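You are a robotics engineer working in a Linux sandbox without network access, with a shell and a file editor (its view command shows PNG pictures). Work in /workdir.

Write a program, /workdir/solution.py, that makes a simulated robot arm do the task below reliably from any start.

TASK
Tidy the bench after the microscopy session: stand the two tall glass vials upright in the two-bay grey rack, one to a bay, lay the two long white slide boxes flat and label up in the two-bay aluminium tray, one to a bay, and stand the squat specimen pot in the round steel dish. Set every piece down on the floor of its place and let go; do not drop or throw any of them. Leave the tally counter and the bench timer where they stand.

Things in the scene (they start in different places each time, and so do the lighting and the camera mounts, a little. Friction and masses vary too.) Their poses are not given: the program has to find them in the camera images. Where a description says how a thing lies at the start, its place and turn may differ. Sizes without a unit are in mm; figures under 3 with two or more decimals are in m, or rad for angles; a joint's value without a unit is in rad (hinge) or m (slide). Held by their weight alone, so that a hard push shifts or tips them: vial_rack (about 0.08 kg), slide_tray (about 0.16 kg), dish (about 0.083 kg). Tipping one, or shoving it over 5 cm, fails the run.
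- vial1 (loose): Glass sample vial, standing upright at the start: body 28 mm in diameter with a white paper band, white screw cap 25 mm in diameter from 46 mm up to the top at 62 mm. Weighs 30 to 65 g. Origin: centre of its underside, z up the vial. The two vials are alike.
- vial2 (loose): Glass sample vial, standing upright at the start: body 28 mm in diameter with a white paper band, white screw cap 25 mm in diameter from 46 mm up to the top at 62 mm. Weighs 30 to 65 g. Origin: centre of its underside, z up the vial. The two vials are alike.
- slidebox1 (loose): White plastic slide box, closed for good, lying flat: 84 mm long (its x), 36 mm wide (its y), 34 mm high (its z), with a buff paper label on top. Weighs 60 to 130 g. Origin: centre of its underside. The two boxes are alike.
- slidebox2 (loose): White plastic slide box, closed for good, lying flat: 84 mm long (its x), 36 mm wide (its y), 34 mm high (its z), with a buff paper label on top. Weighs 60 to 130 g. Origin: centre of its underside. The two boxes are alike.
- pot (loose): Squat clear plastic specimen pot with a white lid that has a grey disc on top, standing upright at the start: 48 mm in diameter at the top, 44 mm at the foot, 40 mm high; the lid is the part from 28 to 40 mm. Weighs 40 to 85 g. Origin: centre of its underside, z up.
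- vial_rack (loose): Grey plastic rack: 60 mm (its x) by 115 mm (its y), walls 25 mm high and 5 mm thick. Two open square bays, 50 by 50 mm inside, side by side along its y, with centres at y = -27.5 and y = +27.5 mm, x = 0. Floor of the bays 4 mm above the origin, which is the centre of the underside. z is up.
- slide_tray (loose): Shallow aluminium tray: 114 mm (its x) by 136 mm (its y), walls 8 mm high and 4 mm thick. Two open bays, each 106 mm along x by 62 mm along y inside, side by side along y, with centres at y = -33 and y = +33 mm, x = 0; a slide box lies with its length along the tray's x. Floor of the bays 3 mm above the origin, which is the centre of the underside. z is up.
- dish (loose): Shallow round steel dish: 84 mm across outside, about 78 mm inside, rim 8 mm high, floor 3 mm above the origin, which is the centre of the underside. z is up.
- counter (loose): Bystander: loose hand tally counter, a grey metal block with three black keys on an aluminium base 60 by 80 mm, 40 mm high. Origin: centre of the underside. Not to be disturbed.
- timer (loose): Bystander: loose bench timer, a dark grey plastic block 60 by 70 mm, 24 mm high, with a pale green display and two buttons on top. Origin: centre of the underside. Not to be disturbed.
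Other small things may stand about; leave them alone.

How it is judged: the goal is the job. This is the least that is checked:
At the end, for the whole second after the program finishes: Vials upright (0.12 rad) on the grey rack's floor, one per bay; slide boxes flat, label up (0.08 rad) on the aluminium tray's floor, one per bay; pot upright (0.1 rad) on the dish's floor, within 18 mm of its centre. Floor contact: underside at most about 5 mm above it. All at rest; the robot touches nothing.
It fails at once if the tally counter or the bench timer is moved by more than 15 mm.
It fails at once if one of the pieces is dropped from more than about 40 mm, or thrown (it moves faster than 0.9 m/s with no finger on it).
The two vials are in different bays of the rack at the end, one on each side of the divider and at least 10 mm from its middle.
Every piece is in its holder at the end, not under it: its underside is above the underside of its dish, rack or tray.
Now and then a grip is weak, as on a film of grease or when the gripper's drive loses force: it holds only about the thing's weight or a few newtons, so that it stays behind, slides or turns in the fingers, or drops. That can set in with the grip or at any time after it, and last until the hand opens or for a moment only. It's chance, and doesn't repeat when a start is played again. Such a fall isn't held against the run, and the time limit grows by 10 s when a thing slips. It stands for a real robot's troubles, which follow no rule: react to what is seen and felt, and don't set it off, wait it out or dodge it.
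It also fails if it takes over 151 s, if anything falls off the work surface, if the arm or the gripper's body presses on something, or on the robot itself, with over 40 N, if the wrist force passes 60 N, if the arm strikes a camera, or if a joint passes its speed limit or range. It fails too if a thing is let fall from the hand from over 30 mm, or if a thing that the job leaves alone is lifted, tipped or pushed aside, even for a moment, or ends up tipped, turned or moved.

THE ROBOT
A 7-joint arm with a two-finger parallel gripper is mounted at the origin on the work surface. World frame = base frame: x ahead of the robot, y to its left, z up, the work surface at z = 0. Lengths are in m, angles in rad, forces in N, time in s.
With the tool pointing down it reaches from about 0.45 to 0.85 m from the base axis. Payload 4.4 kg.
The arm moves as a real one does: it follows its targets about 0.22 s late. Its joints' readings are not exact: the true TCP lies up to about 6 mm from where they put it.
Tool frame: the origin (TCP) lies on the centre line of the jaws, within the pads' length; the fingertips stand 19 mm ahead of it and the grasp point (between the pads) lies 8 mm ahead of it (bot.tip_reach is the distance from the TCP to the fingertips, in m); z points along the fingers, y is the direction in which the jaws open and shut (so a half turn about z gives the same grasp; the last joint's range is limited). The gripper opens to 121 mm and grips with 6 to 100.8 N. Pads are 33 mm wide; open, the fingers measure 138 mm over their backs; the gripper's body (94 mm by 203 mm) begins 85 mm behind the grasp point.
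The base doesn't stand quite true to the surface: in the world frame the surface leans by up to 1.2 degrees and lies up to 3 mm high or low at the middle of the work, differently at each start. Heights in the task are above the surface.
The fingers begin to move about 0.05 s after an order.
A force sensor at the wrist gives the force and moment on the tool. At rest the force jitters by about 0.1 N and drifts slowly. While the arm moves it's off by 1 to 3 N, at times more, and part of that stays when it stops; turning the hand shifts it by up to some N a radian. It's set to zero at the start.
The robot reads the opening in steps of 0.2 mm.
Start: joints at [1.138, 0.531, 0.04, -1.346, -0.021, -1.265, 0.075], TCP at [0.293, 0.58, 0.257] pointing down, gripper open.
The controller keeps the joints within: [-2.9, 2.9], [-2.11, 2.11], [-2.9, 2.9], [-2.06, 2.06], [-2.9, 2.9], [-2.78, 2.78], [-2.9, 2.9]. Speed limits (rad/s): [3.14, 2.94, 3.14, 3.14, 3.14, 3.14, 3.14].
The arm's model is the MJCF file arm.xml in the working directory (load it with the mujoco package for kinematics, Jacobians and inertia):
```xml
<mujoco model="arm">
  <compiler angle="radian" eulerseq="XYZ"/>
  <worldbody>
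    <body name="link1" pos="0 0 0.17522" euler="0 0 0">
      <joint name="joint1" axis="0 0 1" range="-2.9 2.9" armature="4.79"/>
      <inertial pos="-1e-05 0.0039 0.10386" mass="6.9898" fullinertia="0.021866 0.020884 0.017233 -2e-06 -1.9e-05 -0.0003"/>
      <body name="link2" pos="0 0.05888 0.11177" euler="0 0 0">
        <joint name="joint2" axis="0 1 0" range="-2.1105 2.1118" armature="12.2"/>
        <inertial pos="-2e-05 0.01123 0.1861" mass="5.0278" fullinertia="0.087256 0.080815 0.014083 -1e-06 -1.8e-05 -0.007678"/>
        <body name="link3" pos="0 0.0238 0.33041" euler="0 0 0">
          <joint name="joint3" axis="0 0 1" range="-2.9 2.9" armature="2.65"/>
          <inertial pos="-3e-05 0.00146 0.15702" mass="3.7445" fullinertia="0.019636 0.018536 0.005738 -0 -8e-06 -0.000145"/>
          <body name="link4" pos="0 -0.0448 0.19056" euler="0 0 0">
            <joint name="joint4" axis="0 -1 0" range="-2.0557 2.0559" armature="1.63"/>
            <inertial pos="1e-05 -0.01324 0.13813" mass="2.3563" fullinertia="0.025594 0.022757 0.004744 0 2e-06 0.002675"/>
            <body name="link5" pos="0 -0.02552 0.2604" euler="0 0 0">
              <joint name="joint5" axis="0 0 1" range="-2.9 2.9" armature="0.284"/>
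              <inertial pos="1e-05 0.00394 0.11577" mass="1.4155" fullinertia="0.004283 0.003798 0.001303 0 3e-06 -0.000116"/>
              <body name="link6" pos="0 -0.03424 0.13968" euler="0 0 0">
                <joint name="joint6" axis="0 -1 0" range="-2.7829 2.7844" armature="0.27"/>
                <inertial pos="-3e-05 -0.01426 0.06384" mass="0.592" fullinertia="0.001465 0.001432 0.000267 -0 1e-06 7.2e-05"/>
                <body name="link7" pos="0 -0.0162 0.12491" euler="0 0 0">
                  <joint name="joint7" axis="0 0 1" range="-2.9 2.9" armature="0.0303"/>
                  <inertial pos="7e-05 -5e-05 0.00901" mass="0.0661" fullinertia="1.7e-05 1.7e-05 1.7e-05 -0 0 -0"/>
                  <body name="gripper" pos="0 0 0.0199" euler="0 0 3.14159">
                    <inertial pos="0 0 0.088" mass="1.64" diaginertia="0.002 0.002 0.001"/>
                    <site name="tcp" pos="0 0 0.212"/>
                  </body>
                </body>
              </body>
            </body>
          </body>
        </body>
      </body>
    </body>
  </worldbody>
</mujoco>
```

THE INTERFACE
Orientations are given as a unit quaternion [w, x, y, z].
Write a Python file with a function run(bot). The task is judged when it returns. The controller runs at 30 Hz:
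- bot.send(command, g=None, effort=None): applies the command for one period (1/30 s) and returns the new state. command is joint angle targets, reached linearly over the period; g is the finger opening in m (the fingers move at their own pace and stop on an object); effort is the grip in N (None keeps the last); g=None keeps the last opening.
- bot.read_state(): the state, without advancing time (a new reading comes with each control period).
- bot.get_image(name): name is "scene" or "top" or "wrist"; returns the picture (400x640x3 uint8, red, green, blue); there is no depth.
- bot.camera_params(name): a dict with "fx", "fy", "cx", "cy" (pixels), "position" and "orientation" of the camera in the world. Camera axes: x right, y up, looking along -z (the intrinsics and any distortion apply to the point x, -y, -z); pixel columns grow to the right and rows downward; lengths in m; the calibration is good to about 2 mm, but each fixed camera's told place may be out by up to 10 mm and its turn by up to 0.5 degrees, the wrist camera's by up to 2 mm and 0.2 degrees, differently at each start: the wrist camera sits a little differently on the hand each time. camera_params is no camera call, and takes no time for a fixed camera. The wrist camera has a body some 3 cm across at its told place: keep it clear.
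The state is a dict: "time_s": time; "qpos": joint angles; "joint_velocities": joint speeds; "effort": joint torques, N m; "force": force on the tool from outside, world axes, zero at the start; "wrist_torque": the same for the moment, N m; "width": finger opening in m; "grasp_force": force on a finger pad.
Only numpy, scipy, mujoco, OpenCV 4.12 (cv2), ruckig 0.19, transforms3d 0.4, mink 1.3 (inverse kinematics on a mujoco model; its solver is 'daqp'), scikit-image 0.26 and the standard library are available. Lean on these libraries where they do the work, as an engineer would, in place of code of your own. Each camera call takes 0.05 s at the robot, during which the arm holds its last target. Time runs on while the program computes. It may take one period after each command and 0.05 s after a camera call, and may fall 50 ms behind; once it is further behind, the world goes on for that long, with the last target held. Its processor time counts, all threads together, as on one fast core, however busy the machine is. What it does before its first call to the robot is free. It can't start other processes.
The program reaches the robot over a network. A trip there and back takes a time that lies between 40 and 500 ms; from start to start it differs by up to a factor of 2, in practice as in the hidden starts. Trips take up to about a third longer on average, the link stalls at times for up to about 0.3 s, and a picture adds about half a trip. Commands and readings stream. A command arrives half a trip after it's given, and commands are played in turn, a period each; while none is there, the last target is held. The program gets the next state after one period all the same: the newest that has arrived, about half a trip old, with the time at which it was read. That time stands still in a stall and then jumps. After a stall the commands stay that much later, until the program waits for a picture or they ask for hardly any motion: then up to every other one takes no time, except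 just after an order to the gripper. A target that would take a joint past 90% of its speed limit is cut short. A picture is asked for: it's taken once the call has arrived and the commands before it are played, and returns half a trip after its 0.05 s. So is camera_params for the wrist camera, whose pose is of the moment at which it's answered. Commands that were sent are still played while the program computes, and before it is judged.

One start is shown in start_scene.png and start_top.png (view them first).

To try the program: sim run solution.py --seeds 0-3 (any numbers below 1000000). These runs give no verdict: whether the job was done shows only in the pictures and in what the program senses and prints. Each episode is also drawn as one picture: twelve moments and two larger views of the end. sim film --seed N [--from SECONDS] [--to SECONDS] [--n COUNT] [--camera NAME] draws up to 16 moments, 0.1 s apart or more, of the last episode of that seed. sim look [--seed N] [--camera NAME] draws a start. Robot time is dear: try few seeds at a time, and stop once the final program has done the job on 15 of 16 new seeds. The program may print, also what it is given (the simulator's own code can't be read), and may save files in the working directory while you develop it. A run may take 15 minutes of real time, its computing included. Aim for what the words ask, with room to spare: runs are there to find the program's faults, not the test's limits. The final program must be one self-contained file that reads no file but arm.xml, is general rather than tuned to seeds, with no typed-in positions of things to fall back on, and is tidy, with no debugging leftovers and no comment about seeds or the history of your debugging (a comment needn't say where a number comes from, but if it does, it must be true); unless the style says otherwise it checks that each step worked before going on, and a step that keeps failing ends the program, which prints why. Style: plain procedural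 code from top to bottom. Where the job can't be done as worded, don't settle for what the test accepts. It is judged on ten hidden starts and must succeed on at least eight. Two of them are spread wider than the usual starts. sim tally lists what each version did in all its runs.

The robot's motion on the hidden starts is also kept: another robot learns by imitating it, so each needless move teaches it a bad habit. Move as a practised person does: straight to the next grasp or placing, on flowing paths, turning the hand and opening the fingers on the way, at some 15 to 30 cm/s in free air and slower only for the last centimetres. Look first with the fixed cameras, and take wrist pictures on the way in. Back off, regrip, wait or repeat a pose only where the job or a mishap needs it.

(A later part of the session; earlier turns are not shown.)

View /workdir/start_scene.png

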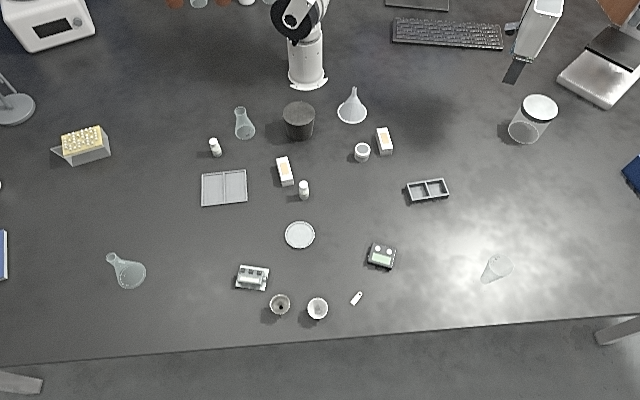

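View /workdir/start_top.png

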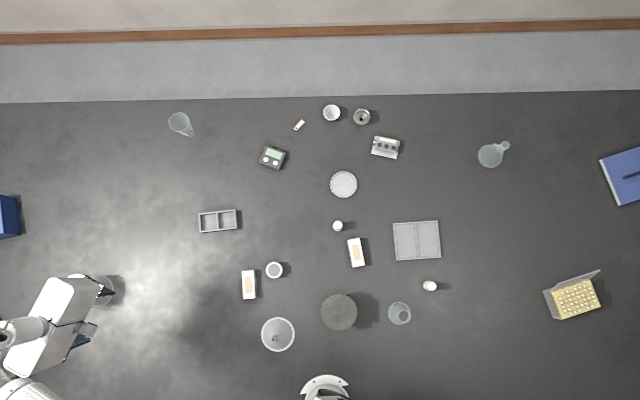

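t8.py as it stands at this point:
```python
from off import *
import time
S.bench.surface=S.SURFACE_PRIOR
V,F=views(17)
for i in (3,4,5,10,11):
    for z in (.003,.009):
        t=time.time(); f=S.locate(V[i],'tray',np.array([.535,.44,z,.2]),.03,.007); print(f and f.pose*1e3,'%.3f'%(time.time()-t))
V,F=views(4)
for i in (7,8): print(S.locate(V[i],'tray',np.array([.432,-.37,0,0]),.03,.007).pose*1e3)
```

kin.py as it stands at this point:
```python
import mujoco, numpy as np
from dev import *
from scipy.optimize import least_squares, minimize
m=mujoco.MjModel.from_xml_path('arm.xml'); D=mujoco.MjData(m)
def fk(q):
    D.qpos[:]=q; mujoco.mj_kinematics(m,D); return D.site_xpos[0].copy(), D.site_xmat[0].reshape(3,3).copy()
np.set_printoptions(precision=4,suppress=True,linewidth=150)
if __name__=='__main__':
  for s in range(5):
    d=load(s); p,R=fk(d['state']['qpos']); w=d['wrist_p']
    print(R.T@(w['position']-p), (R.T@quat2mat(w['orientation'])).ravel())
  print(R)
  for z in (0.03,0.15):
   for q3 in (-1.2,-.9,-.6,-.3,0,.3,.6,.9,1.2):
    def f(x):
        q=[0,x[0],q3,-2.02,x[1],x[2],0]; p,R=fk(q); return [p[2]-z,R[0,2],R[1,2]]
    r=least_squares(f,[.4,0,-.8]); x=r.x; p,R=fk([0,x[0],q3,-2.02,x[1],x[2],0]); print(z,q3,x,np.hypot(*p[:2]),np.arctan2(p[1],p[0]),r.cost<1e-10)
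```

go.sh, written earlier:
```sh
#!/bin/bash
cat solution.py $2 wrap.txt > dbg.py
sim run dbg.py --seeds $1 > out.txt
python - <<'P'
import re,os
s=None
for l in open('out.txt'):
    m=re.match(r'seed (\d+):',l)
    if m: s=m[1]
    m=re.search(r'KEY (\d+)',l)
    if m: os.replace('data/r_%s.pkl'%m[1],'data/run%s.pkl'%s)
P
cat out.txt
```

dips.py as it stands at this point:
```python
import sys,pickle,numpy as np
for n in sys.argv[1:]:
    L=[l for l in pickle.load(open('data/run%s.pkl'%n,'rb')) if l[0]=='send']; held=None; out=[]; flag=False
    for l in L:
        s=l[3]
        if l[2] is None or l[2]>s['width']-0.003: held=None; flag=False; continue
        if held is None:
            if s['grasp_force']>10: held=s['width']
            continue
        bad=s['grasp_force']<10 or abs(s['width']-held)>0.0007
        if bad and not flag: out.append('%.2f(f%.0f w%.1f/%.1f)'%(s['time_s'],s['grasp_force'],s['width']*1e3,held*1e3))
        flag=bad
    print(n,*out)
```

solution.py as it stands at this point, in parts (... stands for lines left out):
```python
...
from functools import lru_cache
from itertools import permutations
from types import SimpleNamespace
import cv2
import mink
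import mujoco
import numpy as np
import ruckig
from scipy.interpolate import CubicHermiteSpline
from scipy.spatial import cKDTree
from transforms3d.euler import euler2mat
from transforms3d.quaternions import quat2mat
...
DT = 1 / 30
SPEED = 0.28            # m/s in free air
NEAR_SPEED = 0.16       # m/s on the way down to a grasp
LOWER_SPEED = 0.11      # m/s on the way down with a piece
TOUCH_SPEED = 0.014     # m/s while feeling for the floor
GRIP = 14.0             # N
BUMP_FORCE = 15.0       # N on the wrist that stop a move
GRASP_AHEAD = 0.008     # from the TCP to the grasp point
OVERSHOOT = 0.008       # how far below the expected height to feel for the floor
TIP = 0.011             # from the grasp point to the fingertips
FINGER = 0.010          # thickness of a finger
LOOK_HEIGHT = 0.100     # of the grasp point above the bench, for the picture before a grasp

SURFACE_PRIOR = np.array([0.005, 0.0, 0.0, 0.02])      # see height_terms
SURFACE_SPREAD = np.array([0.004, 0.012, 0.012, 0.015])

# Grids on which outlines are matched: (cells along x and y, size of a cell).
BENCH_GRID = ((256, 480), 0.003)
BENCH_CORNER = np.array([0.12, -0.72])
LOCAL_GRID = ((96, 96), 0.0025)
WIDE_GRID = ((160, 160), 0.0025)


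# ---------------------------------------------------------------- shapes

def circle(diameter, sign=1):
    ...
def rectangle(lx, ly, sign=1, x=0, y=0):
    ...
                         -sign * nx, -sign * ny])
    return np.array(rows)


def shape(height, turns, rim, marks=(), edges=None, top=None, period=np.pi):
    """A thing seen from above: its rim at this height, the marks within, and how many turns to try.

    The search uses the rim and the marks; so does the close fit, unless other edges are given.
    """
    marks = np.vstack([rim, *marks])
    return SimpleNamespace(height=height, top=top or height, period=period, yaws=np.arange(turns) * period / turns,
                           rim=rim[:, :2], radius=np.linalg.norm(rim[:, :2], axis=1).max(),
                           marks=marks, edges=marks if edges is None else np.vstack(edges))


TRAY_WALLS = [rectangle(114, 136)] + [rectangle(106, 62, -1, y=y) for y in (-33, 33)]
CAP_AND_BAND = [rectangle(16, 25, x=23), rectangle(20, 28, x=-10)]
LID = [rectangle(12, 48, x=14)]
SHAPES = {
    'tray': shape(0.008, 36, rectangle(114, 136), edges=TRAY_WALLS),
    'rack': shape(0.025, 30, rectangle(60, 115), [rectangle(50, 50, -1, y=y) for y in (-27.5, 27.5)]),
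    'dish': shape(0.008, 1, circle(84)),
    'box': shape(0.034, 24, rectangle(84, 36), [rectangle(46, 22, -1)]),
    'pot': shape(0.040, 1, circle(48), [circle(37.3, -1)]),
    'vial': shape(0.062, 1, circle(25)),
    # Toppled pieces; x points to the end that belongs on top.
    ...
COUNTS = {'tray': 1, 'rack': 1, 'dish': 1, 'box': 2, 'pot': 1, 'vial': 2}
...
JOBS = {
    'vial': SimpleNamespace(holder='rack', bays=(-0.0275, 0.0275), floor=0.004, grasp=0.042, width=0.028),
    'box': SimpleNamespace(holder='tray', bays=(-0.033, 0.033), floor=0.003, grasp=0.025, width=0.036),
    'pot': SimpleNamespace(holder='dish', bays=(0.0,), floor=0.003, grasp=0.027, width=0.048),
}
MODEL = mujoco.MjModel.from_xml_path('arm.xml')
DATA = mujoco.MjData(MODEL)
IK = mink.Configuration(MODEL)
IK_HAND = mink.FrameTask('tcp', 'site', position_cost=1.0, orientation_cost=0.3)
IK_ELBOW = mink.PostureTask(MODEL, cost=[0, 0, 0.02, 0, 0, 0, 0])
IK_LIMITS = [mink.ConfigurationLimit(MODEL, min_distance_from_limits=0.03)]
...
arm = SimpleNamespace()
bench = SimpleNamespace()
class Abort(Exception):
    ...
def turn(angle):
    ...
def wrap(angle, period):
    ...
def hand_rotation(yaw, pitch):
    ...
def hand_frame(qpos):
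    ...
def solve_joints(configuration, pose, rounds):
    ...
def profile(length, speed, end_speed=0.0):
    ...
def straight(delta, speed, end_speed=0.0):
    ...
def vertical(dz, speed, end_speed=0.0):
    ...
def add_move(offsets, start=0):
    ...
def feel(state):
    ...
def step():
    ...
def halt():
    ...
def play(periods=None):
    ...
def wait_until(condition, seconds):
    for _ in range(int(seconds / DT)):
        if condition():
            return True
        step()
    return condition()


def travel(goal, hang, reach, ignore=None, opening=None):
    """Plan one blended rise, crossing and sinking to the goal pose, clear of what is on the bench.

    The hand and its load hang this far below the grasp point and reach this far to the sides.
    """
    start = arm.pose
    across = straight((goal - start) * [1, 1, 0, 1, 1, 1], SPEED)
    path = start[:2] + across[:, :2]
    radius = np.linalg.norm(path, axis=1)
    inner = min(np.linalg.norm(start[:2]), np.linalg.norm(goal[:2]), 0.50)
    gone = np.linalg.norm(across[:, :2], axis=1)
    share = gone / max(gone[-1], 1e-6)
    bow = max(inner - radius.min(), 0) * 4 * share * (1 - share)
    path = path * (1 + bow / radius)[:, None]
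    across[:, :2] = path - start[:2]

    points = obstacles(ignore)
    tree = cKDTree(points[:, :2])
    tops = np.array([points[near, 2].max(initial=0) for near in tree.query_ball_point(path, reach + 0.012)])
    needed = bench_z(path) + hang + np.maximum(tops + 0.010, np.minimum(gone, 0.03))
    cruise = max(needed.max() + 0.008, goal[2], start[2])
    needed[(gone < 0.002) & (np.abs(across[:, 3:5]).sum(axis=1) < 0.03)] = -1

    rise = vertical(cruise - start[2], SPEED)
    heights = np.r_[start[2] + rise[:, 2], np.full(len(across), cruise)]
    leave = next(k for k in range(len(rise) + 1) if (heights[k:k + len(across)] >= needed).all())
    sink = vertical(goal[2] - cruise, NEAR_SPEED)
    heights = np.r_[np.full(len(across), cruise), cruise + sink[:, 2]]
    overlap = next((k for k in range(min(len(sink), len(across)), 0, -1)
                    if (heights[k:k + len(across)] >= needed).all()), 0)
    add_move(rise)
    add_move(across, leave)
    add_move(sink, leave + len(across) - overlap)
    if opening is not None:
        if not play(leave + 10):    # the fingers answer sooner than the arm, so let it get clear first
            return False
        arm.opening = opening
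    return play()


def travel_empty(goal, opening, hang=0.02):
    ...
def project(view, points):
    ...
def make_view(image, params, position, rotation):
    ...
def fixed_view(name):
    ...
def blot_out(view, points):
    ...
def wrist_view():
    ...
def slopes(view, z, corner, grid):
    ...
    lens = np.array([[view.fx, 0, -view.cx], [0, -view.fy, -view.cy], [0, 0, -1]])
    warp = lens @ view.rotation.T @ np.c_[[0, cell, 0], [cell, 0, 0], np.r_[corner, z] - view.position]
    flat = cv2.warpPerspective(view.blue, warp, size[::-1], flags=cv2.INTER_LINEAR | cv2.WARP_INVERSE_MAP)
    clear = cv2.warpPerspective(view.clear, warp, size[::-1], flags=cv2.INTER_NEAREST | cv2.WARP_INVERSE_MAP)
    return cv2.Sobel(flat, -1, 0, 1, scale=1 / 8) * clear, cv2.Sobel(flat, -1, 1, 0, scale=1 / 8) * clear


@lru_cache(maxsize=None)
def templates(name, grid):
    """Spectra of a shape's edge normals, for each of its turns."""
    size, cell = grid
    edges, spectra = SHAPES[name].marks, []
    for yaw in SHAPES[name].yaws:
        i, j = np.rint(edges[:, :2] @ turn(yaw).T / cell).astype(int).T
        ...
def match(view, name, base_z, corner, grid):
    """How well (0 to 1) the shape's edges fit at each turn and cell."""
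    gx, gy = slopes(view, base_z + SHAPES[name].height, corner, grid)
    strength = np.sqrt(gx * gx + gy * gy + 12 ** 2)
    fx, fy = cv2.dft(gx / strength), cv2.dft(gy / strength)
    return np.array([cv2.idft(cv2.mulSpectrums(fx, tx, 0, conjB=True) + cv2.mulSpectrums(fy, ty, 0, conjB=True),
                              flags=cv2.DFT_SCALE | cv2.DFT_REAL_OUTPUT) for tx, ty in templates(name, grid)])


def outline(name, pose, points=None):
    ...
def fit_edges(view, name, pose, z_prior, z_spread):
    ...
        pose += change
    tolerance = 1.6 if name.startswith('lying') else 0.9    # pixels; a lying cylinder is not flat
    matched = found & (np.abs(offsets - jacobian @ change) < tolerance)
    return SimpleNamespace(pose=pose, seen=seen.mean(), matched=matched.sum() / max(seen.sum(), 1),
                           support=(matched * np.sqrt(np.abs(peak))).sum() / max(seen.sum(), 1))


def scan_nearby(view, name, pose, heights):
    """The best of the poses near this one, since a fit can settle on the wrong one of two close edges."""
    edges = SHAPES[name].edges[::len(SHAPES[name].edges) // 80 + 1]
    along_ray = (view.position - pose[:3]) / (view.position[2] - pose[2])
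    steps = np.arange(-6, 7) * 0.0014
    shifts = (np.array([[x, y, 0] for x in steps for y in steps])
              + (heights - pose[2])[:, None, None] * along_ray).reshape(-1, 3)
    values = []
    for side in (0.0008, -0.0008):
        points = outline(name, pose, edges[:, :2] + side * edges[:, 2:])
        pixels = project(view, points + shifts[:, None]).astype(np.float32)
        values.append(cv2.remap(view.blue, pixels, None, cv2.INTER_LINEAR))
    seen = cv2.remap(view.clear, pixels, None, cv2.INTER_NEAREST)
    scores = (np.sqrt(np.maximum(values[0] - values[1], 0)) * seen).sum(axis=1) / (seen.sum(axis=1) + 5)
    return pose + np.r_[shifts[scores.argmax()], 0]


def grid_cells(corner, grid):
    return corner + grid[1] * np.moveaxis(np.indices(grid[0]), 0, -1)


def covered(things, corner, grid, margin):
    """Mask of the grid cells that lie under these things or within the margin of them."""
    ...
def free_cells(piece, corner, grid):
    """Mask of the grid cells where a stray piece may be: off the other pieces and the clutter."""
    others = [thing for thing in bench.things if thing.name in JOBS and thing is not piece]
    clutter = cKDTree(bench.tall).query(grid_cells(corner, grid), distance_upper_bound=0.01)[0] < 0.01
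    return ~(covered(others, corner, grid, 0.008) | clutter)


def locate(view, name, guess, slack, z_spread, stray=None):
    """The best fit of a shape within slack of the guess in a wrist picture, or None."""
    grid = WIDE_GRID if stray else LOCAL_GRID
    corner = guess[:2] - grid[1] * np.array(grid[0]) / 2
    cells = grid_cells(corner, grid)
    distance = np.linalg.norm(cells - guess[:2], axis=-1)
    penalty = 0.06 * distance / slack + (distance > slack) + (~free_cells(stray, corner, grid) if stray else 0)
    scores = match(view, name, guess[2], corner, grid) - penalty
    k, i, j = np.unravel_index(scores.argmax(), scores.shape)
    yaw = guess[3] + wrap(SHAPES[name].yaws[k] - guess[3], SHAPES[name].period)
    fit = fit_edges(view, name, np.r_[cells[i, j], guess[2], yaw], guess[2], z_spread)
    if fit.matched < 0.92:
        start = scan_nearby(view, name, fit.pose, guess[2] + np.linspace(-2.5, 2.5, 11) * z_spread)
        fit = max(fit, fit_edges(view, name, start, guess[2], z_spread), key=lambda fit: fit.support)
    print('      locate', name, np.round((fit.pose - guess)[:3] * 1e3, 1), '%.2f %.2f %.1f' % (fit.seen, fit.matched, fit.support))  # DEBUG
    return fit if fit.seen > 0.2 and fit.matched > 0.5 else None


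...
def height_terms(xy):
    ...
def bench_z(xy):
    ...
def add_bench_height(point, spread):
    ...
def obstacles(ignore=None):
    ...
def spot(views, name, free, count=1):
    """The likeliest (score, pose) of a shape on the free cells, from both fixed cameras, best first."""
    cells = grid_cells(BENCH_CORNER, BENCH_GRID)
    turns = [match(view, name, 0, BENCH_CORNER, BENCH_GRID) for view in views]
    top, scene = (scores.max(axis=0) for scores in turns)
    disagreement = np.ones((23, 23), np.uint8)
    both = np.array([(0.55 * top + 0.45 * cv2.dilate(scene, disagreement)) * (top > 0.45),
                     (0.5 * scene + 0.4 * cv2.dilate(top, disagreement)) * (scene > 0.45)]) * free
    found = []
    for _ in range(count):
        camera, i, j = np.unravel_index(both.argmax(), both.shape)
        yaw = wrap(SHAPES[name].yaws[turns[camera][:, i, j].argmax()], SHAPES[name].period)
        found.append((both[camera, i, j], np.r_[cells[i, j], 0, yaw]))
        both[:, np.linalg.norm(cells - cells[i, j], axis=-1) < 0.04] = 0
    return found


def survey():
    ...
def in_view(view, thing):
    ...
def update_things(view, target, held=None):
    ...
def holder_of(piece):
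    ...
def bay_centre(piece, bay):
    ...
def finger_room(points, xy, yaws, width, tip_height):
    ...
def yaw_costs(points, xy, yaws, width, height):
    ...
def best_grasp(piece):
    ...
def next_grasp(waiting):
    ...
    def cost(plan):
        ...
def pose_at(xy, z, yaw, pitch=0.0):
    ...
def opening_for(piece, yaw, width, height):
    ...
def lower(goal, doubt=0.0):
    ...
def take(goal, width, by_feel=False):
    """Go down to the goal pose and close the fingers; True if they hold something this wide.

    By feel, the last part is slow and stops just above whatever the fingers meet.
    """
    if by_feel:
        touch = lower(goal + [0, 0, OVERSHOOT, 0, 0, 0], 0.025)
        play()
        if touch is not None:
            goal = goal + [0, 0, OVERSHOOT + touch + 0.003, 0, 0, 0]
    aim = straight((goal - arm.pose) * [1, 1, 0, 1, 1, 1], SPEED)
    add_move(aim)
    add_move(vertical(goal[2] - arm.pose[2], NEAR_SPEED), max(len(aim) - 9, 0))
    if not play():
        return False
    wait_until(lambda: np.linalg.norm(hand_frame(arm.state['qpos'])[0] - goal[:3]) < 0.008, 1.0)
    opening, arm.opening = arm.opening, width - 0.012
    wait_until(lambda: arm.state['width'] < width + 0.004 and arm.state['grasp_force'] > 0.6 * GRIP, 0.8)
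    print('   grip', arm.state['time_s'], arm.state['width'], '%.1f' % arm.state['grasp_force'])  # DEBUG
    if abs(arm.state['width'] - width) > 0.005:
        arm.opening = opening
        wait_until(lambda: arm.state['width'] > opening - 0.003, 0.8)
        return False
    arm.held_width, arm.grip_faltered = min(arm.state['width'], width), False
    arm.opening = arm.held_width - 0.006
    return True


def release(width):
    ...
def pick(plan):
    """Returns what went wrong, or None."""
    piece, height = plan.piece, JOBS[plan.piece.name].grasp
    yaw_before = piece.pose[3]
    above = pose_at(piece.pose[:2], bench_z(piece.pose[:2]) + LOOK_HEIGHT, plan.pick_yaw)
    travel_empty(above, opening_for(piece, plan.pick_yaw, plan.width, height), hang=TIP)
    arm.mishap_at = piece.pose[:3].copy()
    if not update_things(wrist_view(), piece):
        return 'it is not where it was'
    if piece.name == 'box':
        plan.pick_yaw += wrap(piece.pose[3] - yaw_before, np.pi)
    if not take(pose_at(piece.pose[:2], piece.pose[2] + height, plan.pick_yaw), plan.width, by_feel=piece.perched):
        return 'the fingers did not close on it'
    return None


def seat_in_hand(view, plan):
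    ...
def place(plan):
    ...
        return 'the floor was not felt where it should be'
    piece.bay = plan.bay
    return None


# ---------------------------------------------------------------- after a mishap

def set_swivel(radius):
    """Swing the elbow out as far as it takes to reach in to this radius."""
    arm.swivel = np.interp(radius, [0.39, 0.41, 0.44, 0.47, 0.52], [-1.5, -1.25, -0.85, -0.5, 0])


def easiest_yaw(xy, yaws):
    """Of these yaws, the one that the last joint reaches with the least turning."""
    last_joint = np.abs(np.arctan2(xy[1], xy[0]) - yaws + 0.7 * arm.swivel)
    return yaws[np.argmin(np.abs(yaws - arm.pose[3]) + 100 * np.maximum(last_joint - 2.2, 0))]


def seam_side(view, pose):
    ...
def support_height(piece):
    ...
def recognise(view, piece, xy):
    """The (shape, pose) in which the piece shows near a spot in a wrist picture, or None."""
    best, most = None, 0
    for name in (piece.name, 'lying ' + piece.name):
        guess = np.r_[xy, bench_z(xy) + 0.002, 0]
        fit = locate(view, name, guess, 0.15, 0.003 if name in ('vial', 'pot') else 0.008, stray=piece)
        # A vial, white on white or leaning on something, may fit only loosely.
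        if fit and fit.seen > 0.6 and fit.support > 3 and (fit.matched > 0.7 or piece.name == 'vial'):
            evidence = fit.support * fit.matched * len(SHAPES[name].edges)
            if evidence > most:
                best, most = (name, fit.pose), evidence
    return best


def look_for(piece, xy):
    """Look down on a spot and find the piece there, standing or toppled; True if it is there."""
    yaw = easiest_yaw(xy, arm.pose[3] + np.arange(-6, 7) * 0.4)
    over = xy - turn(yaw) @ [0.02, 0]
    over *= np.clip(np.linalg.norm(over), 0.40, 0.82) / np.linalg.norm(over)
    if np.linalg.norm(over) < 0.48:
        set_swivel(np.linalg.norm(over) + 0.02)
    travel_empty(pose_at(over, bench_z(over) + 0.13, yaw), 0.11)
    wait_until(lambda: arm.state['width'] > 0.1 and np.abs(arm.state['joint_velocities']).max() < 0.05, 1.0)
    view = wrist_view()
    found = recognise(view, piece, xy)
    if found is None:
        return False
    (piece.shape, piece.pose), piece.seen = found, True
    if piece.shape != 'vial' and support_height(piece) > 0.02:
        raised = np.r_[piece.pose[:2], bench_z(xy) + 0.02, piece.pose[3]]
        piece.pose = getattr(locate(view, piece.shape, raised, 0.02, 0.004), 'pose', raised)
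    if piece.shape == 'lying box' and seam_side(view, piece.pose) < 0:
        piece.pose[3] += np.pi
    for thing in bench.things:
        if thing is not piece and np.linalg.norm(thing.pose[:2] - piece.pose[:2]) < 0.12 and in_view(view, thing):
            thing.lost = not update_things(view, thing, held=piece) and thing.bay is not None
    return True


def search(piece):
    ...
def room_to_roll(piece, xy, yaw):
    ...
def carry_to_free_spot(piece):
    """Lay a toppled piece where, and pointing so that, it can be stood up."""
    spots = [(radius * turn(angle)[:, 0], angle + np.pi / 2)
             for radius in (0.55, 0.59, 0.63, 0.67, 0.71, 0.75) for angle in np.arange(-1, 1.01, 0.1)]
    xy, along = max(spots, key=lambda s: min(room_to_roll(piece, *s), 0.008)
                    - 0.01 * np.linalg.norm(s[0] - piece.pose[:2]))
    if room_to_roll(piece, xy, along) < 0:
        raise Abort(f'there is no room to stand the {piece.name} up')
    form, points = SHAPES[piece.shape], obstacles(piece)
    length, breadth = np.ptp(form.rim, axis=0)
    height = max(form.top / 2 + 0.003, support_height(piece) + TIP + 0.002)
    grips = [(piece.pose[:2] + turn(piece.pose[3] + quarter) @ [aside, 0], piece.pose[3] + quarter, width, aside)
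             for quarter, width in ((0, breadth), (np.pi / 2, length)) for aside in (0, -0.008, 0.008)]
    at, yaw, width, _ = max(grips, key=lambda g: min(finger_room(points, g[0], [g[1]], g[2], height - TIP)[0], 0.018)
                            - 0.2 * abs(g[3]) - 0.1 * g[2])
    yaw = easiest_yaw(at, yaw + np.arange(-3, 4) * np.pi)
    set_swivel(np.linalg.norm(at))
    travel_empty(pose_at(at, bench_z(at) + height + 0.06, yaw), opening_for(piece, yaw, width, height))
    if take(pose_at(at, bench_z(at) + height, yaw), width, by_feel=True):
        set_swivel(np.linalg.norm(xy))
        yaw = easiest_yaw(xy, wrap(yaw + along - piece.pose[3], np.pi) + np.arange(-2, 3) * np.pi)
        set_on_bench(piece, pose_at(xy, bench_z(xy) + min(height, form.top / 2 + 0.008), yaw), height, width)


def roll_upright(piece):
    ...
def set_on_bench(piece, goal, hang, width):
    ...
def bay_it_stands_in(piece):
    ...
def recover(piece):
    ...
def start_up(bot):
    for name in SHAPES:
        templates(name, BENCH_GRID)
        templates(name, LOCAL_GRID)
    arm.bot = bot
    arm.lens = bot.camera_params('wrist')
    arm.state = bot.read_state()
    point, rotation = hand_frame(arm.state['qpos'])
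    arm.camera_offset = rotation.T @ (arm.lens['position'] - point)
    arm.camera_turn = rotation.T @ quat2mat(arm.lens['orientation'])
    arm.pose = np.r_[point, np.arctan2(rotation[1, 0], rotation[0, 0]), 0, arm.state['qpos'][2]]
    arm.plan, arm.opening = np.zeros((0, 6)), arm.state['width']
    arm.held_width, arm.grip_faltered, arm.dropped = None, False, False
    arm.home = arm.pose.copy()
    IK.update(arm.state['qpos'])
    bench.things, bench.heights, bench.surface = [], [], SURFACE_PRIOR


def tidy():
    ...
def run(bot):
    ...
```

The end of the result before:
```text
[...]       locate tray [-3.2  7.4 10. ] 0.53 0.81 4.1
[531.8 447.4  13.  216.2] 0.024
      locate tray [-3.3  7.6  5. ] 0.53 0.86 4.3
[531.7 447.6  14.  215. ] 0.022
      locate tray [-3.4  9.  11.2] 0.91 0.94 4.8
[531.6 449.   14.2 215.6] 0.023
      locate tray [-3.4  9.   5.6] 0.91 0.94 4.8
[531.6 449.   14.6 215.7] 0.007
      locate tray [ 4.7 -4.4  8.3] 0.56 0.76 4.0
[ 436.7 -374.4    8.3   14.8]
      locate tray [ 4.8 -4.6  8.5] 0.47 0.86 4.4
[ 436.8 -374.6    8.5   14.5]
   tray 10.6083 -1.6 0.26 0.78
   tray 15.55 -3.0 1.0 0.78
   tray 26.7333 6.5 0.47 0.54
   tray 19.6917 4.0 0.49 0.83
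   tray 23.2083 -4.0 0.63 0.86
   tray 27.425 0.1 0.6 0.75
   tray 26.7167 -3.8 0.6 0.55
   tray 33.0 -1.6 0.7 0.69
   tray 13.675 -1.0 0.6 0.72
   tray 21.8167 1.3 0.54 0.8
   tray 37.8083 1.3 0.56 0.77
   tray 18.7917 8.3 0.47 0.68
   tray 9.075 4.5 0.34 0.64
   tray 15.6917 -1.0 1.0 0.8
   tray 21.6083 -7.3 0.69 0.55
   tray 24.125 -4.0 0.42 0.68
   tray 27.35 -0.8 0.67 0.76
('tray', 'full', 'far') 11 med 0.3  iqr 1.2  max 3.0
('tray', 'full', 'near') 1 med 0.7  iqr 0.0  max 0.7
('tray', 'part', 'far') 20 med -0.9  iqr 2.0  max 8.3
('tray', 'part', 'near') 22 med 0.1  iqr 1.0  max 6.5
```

```bash
cd /workdir; python - <<'E'
s=open('solution.py').read()
def rep(a,b):
    global s
    assert s.count(a)>=1,a
    s=s.replace(a,b)
def between(a,b,new):
    global s
    i=s.index(a); j=s.index(b,i) if b else len(s); s=s[:i]+new+s[j:]
between("def scan_nearby","def grid_cells","")
rep("LOCAL_GRID = ((96, 96), 0.0025)","LOCAL_GRID = ((160, 160), 0.0015)")
between("@lru_cache","    strength =",'''def spectra(edges, yaws, grid):
    """Spectra of the edges' normals, for each of these turns."""
    size, cell = grid
    result = []
    for yaw in yaws:
        i, j = np.rint(edges[:, :2] @ turn(yaw).T / cell).astype(int).T
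        normals = np.zeros((2,) + size, np.float32)
        np.add.at(normals, (slice(None), i, j), turn(yaw) @ edges[:, 2:].T / len(edges))
        result.append([cv2.dft(normals[0]), cv2.dft(normals[1])])
    return result


@lru_cache(maxsize=None)
def search_templates(name, grid):
    return spectra(SHAPES[name].marks, SHAPES[name].yaws, grid)


def match(view, templates, z, corner, grid):
    """How well (0 to 1) each template fits the picture at each cell of the plane at z."""
    gx, gy = slopes(view, z, corner, grid)
''')
rep("for tx, ty in templates(name, grid)])","for tx, ty in templates])")
between("def locate(","    print('      locate'",'''def locate(view, name, guess, slack, z_spread):
    """The best fit of a shape within slack of the guess in a wrist picture, or None."""
    form = SHAPES[name]
    corner = guess[:2] - LOCAL_GRID[1] * np.array(LOCAL_GRID[0]) / 2
    cells = grid_cells(corner, LOCAL_GRID)
    distance = np.linalg.norm(cells - guess[:2], axis=-1)
    penalty = (0.05 * distance / slack + (distance > slack)).astype(np.float32)
    yaws = guess[3] + (np.arange(-3, 4) * 0.035 if len(form.yaws) > 1 else np.zeros(1))
    templates, starts = spectra(form.edges, yaws, LOCAL_GRID), []
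    for z in guess[2] + np.arange(-2, 3) * 0.8 * z_spread:
        scores = match(view, templates, z + form.height, corner, LOCAL_GRID) - penalty
        k, i, j = np.unravel_index(scores.argmax(), scores.shape)
        starts.append((scores[k, i, j], np.r_[cells[i, j], z, yaws[k]]))
    fit = fit_edges(view, name, max(starts, key=lambda start: start[0])[1], guess[2], z_spread)
''')
rep("turns = [match(view, name, 0, BENCH_CORNER, BENCH_GRID) for view in views]","turns = [match(view, search_templates(name, BENCH_GRID), SHAPES[name].height, BENCH_CORNER, BENCH_GRID)\n             for view in views]")
between("    best, most = None, 0","        # A vial, white",'''    corner = xy - WIDE_GRID[1] * np.array(WIDE_GRID[0]) / 2
    cells, z = grid_cells(corner, WIDE_GRID), bench_z(xy) + 0.002
    free = free_cells(piece, corner, WIDE_GRID) & (np.linalg.norm(cells - xy, axis=-1) < 0.15)
    best, most = None, 0
    for name in (piece.name, 'lying ' + piece.name):
        scores = match(view, search_templates(name, WIDE_GRID), z + SHAPES[name].height, corner, WIDE_GRID) * free
        k, i, j = np.unravel_index(scores.argmax(), scores.shape)
        guess = np.r_[cells[i, j], z, wrap(SHAPES[name].yaws[k], SHAPES[name].period)]
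        fit = locate(view, name, guess, 0.008, 0.003 if name in ('vial', 'pot') else 0.007)
''')
rep("""        templates(name, BENCH_GRID)
        templates(name, LOCAL_GRID)""","""        search_templates(name, BENCH_GRID)""")
rep("The search uses the rim and the marks; so does the close fit, unless other edges are given.","Wide searches use the rim and the marks; so does the close fit, unless other edges are given.")
open('solution.py','w').write(s)
E
python t8.py; python t6.py
```

```text
      locate tray [-2.8  9.7  7.5] 0.62 0.66 3.2
[532.2 449.7  10.5 213.7] 0.019
      locate tray [-2.6  8.6  5. ] 0.58 0.79 4.0
[532.4 448.6  14.  215.1] 0.014
      locate tray [-2.4  9.3 11. ] 0.91 0.95 4.7
[532.6 449.3  14.  217.8] 0.013
      locate tray [-2.4  9.3  5.6] 0.91 0.96 4.7
[532.6 449.3  14.6 217.6] 0.013
      locate tray [ 1.5 12.5 -2.7] 1.00 0.65 3.6
[536.5 452.5   0.3 211.1] 0.013
      locate tray [-1.7  6.6  8. ] 1.00 0.72 4.2
[533.3 446.6  17.  212.3] 0.013
      locate tray [-3.2  7.4 10.1] 0.53 0.82 4.1
[531.8 447.4  13.1 216.3] 0.012
      locate tray [-3.2  7.6  5. ] 0.53 0.86 4.3
[531.8 447.6  14.  214.9] 0.012
      locate tray [-3.5  9.  11.2] 0.91 0.94 4.8
[531.5 449.   14.2 215.7] 0.012
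      locate tray [-3.4  9.   5.6] 0.91 0.94 4.8
[531.6 449.   14.6 215.8] 0.013
      locate tray [ 4.7 -4.4  8.3] 0.56 0.76 4.1
[ 436.7 -374.4    8.3   14.8]
      locate tray [ 4.8 -4.6  8.5] 0.47 0.86 4.4
[ 436.8 -374.6    8.5   14.5]
0 [ 8.1 30.7 11.7]
1 [ 4.2 -7.8 -3.8]
2 [ 5.7 33.6 12.8]
   tray 15.55 -3.0 1.0 0.78
3 [ 3.3 23.2 -0.8]
5 [ 3.5 15.7 15.7]
   tray 19.6917 4.0 0.49 0.83
   tray 23.2083 -3.9 0.63 0.85
   tray 27.425 0.1 0.6 0.75
6 [ 7.8 -2.5 -3.9]
   tray 33.0 -1.7 0.7 0.69
16 [ 6.3 18.9  5.9]
17 [ 7.4 40.4 16.4]
   tray 13.675 -1.3 0.6 0.73
   tray 17.6083 2.8 1.0 0.72
18 [ 8.1 30.1  5.2]
   tray 37.8083 0.7 0.56 0.77
19 [ 3.8 15.1  4.5]
   tray 18.7917 -0.4 0.49 0.61
20 [  1.6 -17.7  -1.6]
   tray 9.075 4.8 0.26 0.81
21 [ 7.4  3.  -7. ]
   tray 15.6917 -1.0 1.0 0.8
   tray 21.6083 0.2 0.69 0.71
   tray 24.125 -3.5 0.41 0.7
   tray 27.35 -0.7 0.67 0.76
('box', 'full', 'far') 18 med -0.8  iqr 1.1  max 2.5
('box', 'full', 'near') 21 med 0.2  iqr 0.6  max 1.8
('box', 'part', 'far') 7 med -0.7  iqr 1.3  max 2.7
('box', 'part', 'near') 1 med -0.3  iqr 0.0  max 0.3
('dish', 'full', 'far') 14 med 0.1  iqr 5.6  max 6.5
('dish', 'full', 'near') 1 med -5.8  iqr 0.0  max 5.8
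('dish', 'part', 'far') 16 med 2.1  iqr 5.9  max 7.0
('dish', 'part', 'near') 5 med 1.0  iqr 3.4  max 6.3
('pot', 'full', 'near') 12 med 0.5  iqr 1.6  max 4.5
('pot', 'part', 'far') 1 med 1.2  iqr 0.0  max 1.2
('rack', 'full', 'far') 10 med 0.1  iqr 0.7  max 1.5
('rack', 'full', 'near') 4 med 0.9  iqr 0.7  max 2.0
('rack', 'part', 'far') 10 med 0.6  iqr 1.4  max 7.6
('rack', 'part', 'near') 4 med 0.5  iqr 0.3  max 1.3
('tray', 'full', 'far') 12 med 0.3  iqr 1.1  max 3.0
('tray', 'full', 'near') 2 med 0.4  iqr 0.0  max 0.5
('tray', 'part', 'far') 20 med -0.5  iqr 1.5  max 4.8
('tray', 'part', 'near') 22 med 0.1  iqr 0.8  max 1.3
('vial', 'full', 'far') 9 med -2.2  iqr 1.0  max 4.0
('vial', 'full', 'near') 21 med -1.2  iqr 2.6  max 7.0
('vial', 'part', 'near') 2 med -1.7  iqr 0.7  max 2.8
```

```bash
cd /workdir; python - <<'E'
s=open('solution.py').read()
def rep(a,b):
    global s
    assert s.count(a)>=1,a
    s=s.replace(a,b)
def between(a,b,new):
    global s
    i=s.index(a); j=s.index(b,i) if b else len(s); s=s[:i]+new+s[j:]
between("    start = arm.pose\n","    cruise =",'''    start = arm.pose
    across = straight((goal - start) * [1, 1, 0, 1, 1, 1], SPEED)
    gone = np.linalg.norm(across[:, :2], axis=1)
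    path = start[:2] + across[:, :2]

    # Bow the line outwards where it would pass too near the base.
    radius = np.linalg.norm(path, axis=1)
    inner = min(np.linalg.norm(start[:2]), np.linalg.norm(goal[:2]), 0.50) - 0.003
    bow = gone * (gone[-1] - gone)
    path *= (1 + bow * np.max(np.maximum(inner - radius, 0) / (bow + 1e-9)) / radius)[:, None]
    across[:, :2] = path - start[:2]

    # The height needed along it; the hand's body must also clear any tall clutter.
    points = obstacles(ignore)
    nearby = cKDTree(points[:, :2]).query_ball_point(path, reach + 0.012)
    tops = np.array([points[near, 2].max(initial=0) for near in nearby])
    for_load = hang + np.maximum(tops + 0.010, np.minimum(gone, 0.03))
    for_body = 0.065 * (cKDTree(bench.tall).query(path)[0] < 0.125)
    needed = bench_z(path) + np.maximum(for_load, for_body)
''')
rep("""    travel_empty(above, opening_for(piece, plan.pick_yaw, plan.width, height), hang=TIP)
""","""    opening = opening_for(piece, plan.pick_yaw, plan.width, height)
    # Before the first wrist picture the piece may be 2 cm off, where narrow jaws would hide it.
    travel_empty(above, opening if bench.heights else max(opening, 0.08), hang=TIP)
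""")
rep("""    if not take(pose_at(piece.pose[:2], piece.pose[2] + height""","""    arm.opening = opening_for(piece, plan.pick_yaw, plan.width, height)
    if not take(pose_at(piece.pose[:2], piece.pose[2] + height""")
rep("""    wait_until(lambda: arm.state['width'] < width + 0.004 and arm.state['grasp_force'] > 0.6 * GRIP, 0.8)
""","""    firm = wait_until(lambda: abs(arm.state['width'] - width) < 0.004 and arm.state['grasp_force'] > 0.6 * GRIP, 0.9)
""")
rep("    if abs(arm.state['width'] - width) > 0.005:\n","    if not firm:\n")
rep("True if they hold something this wide","True if they firmly hold something this wide")
rep("'the fingers did not close on it'","'the fingers got no firm grip on it'")
between("def set_swivel","def easiest_yaw","")
rep("def travel(",'''def make_reachable(radius):
    """Swing the elbow out, if need be, to reach in to this radius."""
    arm.swivel = min(arm.swivel, np.interp(radius, [0.39, 0.41, 0.44, 0.47, 0.52], [-1.5, -1.25, -0.85, -0.5, 0]))


def travel(''')
rep("    if np.linalg.norm(over) < 0.48:\n        set_swivel(np.linalg.norm(over) + 0.02)\n","    make_reachable(np.linalg.norm(over) + 0.02)\n")
rep("        set_swivel(np.linalg.norm(xy))\n","")
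rep("set_swivel(","make_reachable(")
rep("    arm.home = arm.pose.copy()\n","    arm.home, arm.swivel = arm.pose.copy(), 0.0\n")
open('solution.py','w').write(s)
E
cat > stats.py <<'E'
import sys,pickle,numpy as np,cv2
from kin import fk
im=np.full((200*len(sys.argv[1:]),1600,3),255,np.uint8)
for r,n in enumerate(sys.argv[1:]):
    L=[l for l in pickle.load(open('data/run%s.pkl'%n,'rb')) if l[0]=='send']
    t=np.array([l[3]['time_s'] for l in L]); P=np.array([fk(l[3]['qpos'])[0] for l in L]); C=np.array([l[4] for l in L]); q=np.array([l[1] for l in L])
    ik=max(np.linalg.norm(fk(l[1])[0]+.008*fk(l[1])[1][:,2]-l[4][:3]) for l in L)
    k=np.r_[True,np.diff(t)>1e-4]; T=np.arange(t[0],t[-1],.05); X=np.c_[[np.interp(T,t[k],P[k,i]) for i in range(3)]].T; v=np.linalg.norm(np.diff(X,axis=0),axis=1)/.05
    print(n,'T %.1f path %.2f vmax %.2f slow(<2cm/s) %.0f%% ikerr %.1fmm q7 %.2f %.2f q4 %.2f turn %.1f'%(t[-1],v.sum()*.05,v.max(),(v<.02).mean()*100,ik*1e3,q[:,6].min(),q[:,6].max(),q[:,3].min(),np.abs(np.diff(C[:,3])).sum()))
    cv2.polylines(im,[np.c_[T[1:]*38,200*r+195-v*550].astype(np.int32)],False,(200,0,0)); cv2.polylines(im,[np.c_[T*38,200*r+195-X[:,2]*1000].astype(np.int32)],False,(0,0,200))
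cv2.imwrite('b.png',im)
E
./go.sh 24-29 > /dev/null; grep -v -e locate -e grip out.txt; python dips.py 24 25 26 27 28 29; python stats.py 24 25 26 27 28 29; grep locate out.txt | awk '$(NF-1)<0.7'
```

View /workdir/b.png

```text
seed 24: ran (39.15 s, 0.51 s of it while the program computed)
  peaks (forces smoothed over 0.04 s; joint_speed as a share of its limit): {'wrist_N': 16.01, 'joint_speed': 0.61}
  printed:
    KEY 360377
    0.3667 box w 0.036 yaw 1.70 0.00 cost 0.54
       touch 7.58 z -1.6 [-0.1 -0.3  1.6] 0.035868 False
    7.8333 pot w 0.048 yaw 0.00 0.00 cost 0.30
       touch 14.56 z 2.5 [-0.3  1.6 13.9] 0.04758 True
    14.8167 vial w 0.028 yaw 0.06 0.10 cost 0.21
       touch 20.97 z 0.5 [ 0.2 -0.   1.7] 0.027267 False
    21.1167 vial w 0.028 yaw 0.72 0.92 cost 0.36
       touch 27.80 z -0.4 [-1.4  0.5  9.6] 0.027267 False
    28.075 box w 0.036 yaw -1.57 -0.02 cost 1.45
       touch 36.82 z 3.0 [-0.8  0.3  4.6] 0.035868 False
seed 25: ran (39.18 s, 0.55 s of it while the program computed)
  peaks (forces smoothed over 0.04 s; joint_speed as a share of its limit): {'wrist_N': 26.54, 'joint_speed': 0.57}
  printed:
    KEY 385273
    0.4 vial w 0.028 yaw 1.31 1.41 cost 0.63
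       touch 7.67 z -2.6 [-1.3  0.9  9.1] 0.027267 False
    7.9667 pot w 0.048 yaw 0.52 0.52 cost 0.39
       touch 15.07 z -3.7 [-0.5  0.5  3.2] 0.04758 False
    15.3333 box w 0.036 yaw -1.05 -0.17 cost 0.50
       touch 22.96 z 1.3 [-0.5  3.1 10.6] 0.035868 False
    23.2333 vial w 0.028 yaw -0.79 -1.25 cost 0.39
       touch 29.49 z -4.8 [-1.3  0.1  8.1] 0.027450000000000002 False
    29.7583 box w 0.036 yaw -0.05 -0.19 cost 0.39
       touch 36.59 z 0.2 [-0.2  0.5  1.6] 0.035868 False
seed 26: ran (41.65 s, 0.52 s of it while the program computed)
  peaks (forces smoothed over 0.04 s; joint_speed as a share of its limit): {'wrist_N': 22.61, 'joint_speed': 0.56}
  printed:
    KEY 394987
    0.3917 pot w 0.048 yaw 1.05 1.05 cost 0.54
       touch 8.70 z 1.9 [-0.9  2.7 10.9] 0.04758 False
    8.975 vial w 0.028 yaw 0.82 0.84 cost 0.25
       touch 15.93 z -1.8 [-0.8 -0.6  8.8] 0.027267 False
    16.225 box w 0.036 yaw -1.09 -0.09 cost 0.76
       touch 22.82 z -3.1 [-0.2  3.  15.2] 0.035868 False
    23.0917 vial w 0.028 yaw -0.52 -0.94 cost 0.72
       touch 32.35 z -0.8 [-0.5 -0.3  3.4] 0.027267 False
    32.6167 box w 0.036 yaw -1.35 -0.06 cost 1.23
       touch 39.32 z 2.3 [0.  0.4 1. ] 0.035868 False
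seed 27: ran (36.47 s, 0.5 s of it while the program computed)
  peaks (forces smoothed over 0.04 s; joint_speed as a share of its limit): {'wrist_N': 26.94, 'joint_speed': 0.57}
  printed:
    KEY 352205
    0.3667 vial w 0.028 yaw 1.05 1.15 cost 0.64
       touch 8.46 z -3.3 [-1.2  1.4 12. ] 0.027267 False
    8.75 vial w 0.028 yaw 0.52 0.84 cost 0.22
       touch 14.37 z 0.6 [-1.5  1.5 13.1] 0.027084 False
    14.6667 pot w 0.048 yaw 0.79 0.77 cost 0.22
       touch 21.46 z 4.4 [-1.2  0.3 15.7] 0.04758 False
    21.7667 box w 0.036 yaw -0.18 -0.26 cost 0.29
       touch 27.55 z -1.1 [-3.2 -1.1 15.9] 0.035868 False
    27.85 box w 0.036 yaw -0.75 -0.29 cost 0.40
       touch 33.89 z 1.2 [-1.6 -0.   0.8] 0.035868 False
seed 28: ran (36.23 s, 0.35 s of it while the program computed)
  peaks (forces smoothed over 0.04 s; joint_speed as a share of its limit): {'wrist_N': 19.98, 'joint_speed': 0.64}
  printed:
    KEY 371803
    0.25 pot w 0.048 yaw 1.05 1.05 cost 0.35
       touch 6.12 z 0.6 [-0.2  0.3  3.8] 0.04758 False
    6.375 vial w 0.028 yaw 1.31 1.05 cost 0.30
       touch 13.53 z -0.9 [-0.2  2.5 14.1] 0.027267 False
    13.8 vial w 0.028 yaw -0.79 -0.79 cost 0.47
       touch 20.66 z -0.8 [-0.7  1.8 10.4] 0.027267 False
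    20.925 box w 0.036 yaw 0.39 0.26 cost 0.47
       touch 27.66 z 1.6 [-3.   1.1 15.7] 0.035868 False
    27.9167 box w 0.036 yaw 1.18 0.24 cost 0.42
       touch 33.90 z 0.6 [-2.  -0.4  5.9] 0.035868 False
seed 29: ran (46.16 s, 0.53 s of it while the program computed)
  peaks (forces smoothed over 0.04 s; joint_speed as a share of its limit): {'wrist_N': 24.18, 'joint_speed': 0.44}
  printed:
    KEY 394195
    0.3167 pot w 0.048 yaw 0.79 0.79 cost 0.56
       touch 8.66 z 4.5 [-1.1  2.1 14.7] 0.04758 False
    8.875 vial w 0.028 yaw 0.79 0.85 cost 0.29
    Trouble with a vial: it slipped out of the fingers.
       found vial [ 0.474 -0.176  0.009  0.061] 13.9917
    13.9917 vial w 0.028 yaw 0.85 0.85 cost 0.12
       touch 19.68 z -0.1 [-0.1 -1.4  9.3] 0.027267 False
    19.95 vial w 0.028 yaw 0.75 0.85 cost 0.54
    Trouble with a vial: it slipped out of the fingers.
       found vial [ 0.529 -0.126  0.009  0.145] 25.8333
    25.8333 vial w 0.028 yaw 1.19 1.11 cost 0.15
       touch 32.04 z -1.4 [-0.3 -0.   2.8] 0.027084 False
    32.3167 box w 0.036 yaw 1.75 -0.07 cost 0.46
       touch 38.00 z 3.2 [-0.3 -0.8  1.3] 0.035868 False
    38.3 box w 0.036 yaw -0.66 -0.07 cost 0.37
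       touch 43.79 z 0.4 [ 1.5 -0.4  8.3] 0.035868 False
seed 24 drawn, picture: /workdir/pics/film_59_24.png
seed 25 drawn, picture: /workdir/pics/film_59_25.png
seed 26 drawn, picture: /workdir/pics/film_59_26.png
seed 27 drawn, picture: /workdir/pics/film_59_27.png
seed 28 drawn, picture: /workdir/pics/film_59_28.png
seed 29 drawn, picture: /workdir/pics/film_59_29.png
6 run
24 11.70(f5 w47.8/47.6)
25
26 19.79(f10 w35.9/35.9)
27
28
29 12.15(f4 w27.6/27.3) 23.93(f3 w27.6/27.3)
24 T 37.8 path 4.73 vmax 0.31 slow(<2cm/s) 23% ikerr 0.0mm q7 -1.89 0.08 q4 -1.95 turn 7.5
25 T 37.6 path 4.34 vmax 0.32 slow(<2cm/s) 27% ikerr 0.0mm q7 -1.82 1.15 q4 -1.91 turn 6.1
26 T 40.3 path 5.05 vmax 0.36 slow(<2cm/s) 23% ikerr 0.0mm q7 -2.30 1.10 q4 -1.92 turn 5.8
27 T 34.9 path 3.52 vmax 0.32 slow(<2cm/s) 28% ikerr 0.0mm q7 -1.83 0.97 q4 -1.94 turn 3.2
28 T 34.9 path 3.90 vmax 0.32 slow(<2cm/s) 24% ikerr 0.0mm q7 -2.13 0.20 q4 -1.91 turn 5.6
29 T 44.8 path 4.82 vmax 0.32 slow(<2cm/s) 26% ikerr 0.0mm q7 -2.16 0.08 q4 -1.94 turn 4.7
          locate dish [ 3.7 -0.7 -3.2] 1.00 0.62 4.0
          locate pot [3.  7.5 0.3] 0.35 0.39 1.7
          locate rack [ 1.2 -1.4 -1.1] 0.69 0.63 3.3
          locate box [ 4.1 -3.  -3.9] 0.38 0.54 2.7
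          locate rack [ 1.  -2.1  0.3] 0.29 0.69 3.7
          locate pot [ 1.3  0.8 -0.6] 0.29 0.46 1.9
          locate vial [-1.3 -1.4  1. ] 0.82 0.69 4.0
          locate lying vial [1.9 1.  0.2] 1.00 0.43 1.9
          locate lying vial [-2.5 -2.2  0.4] 1.00 0.39 2.1
          locate rack [0.3 1.1 0.4] 0.27 0.69 4.2
```

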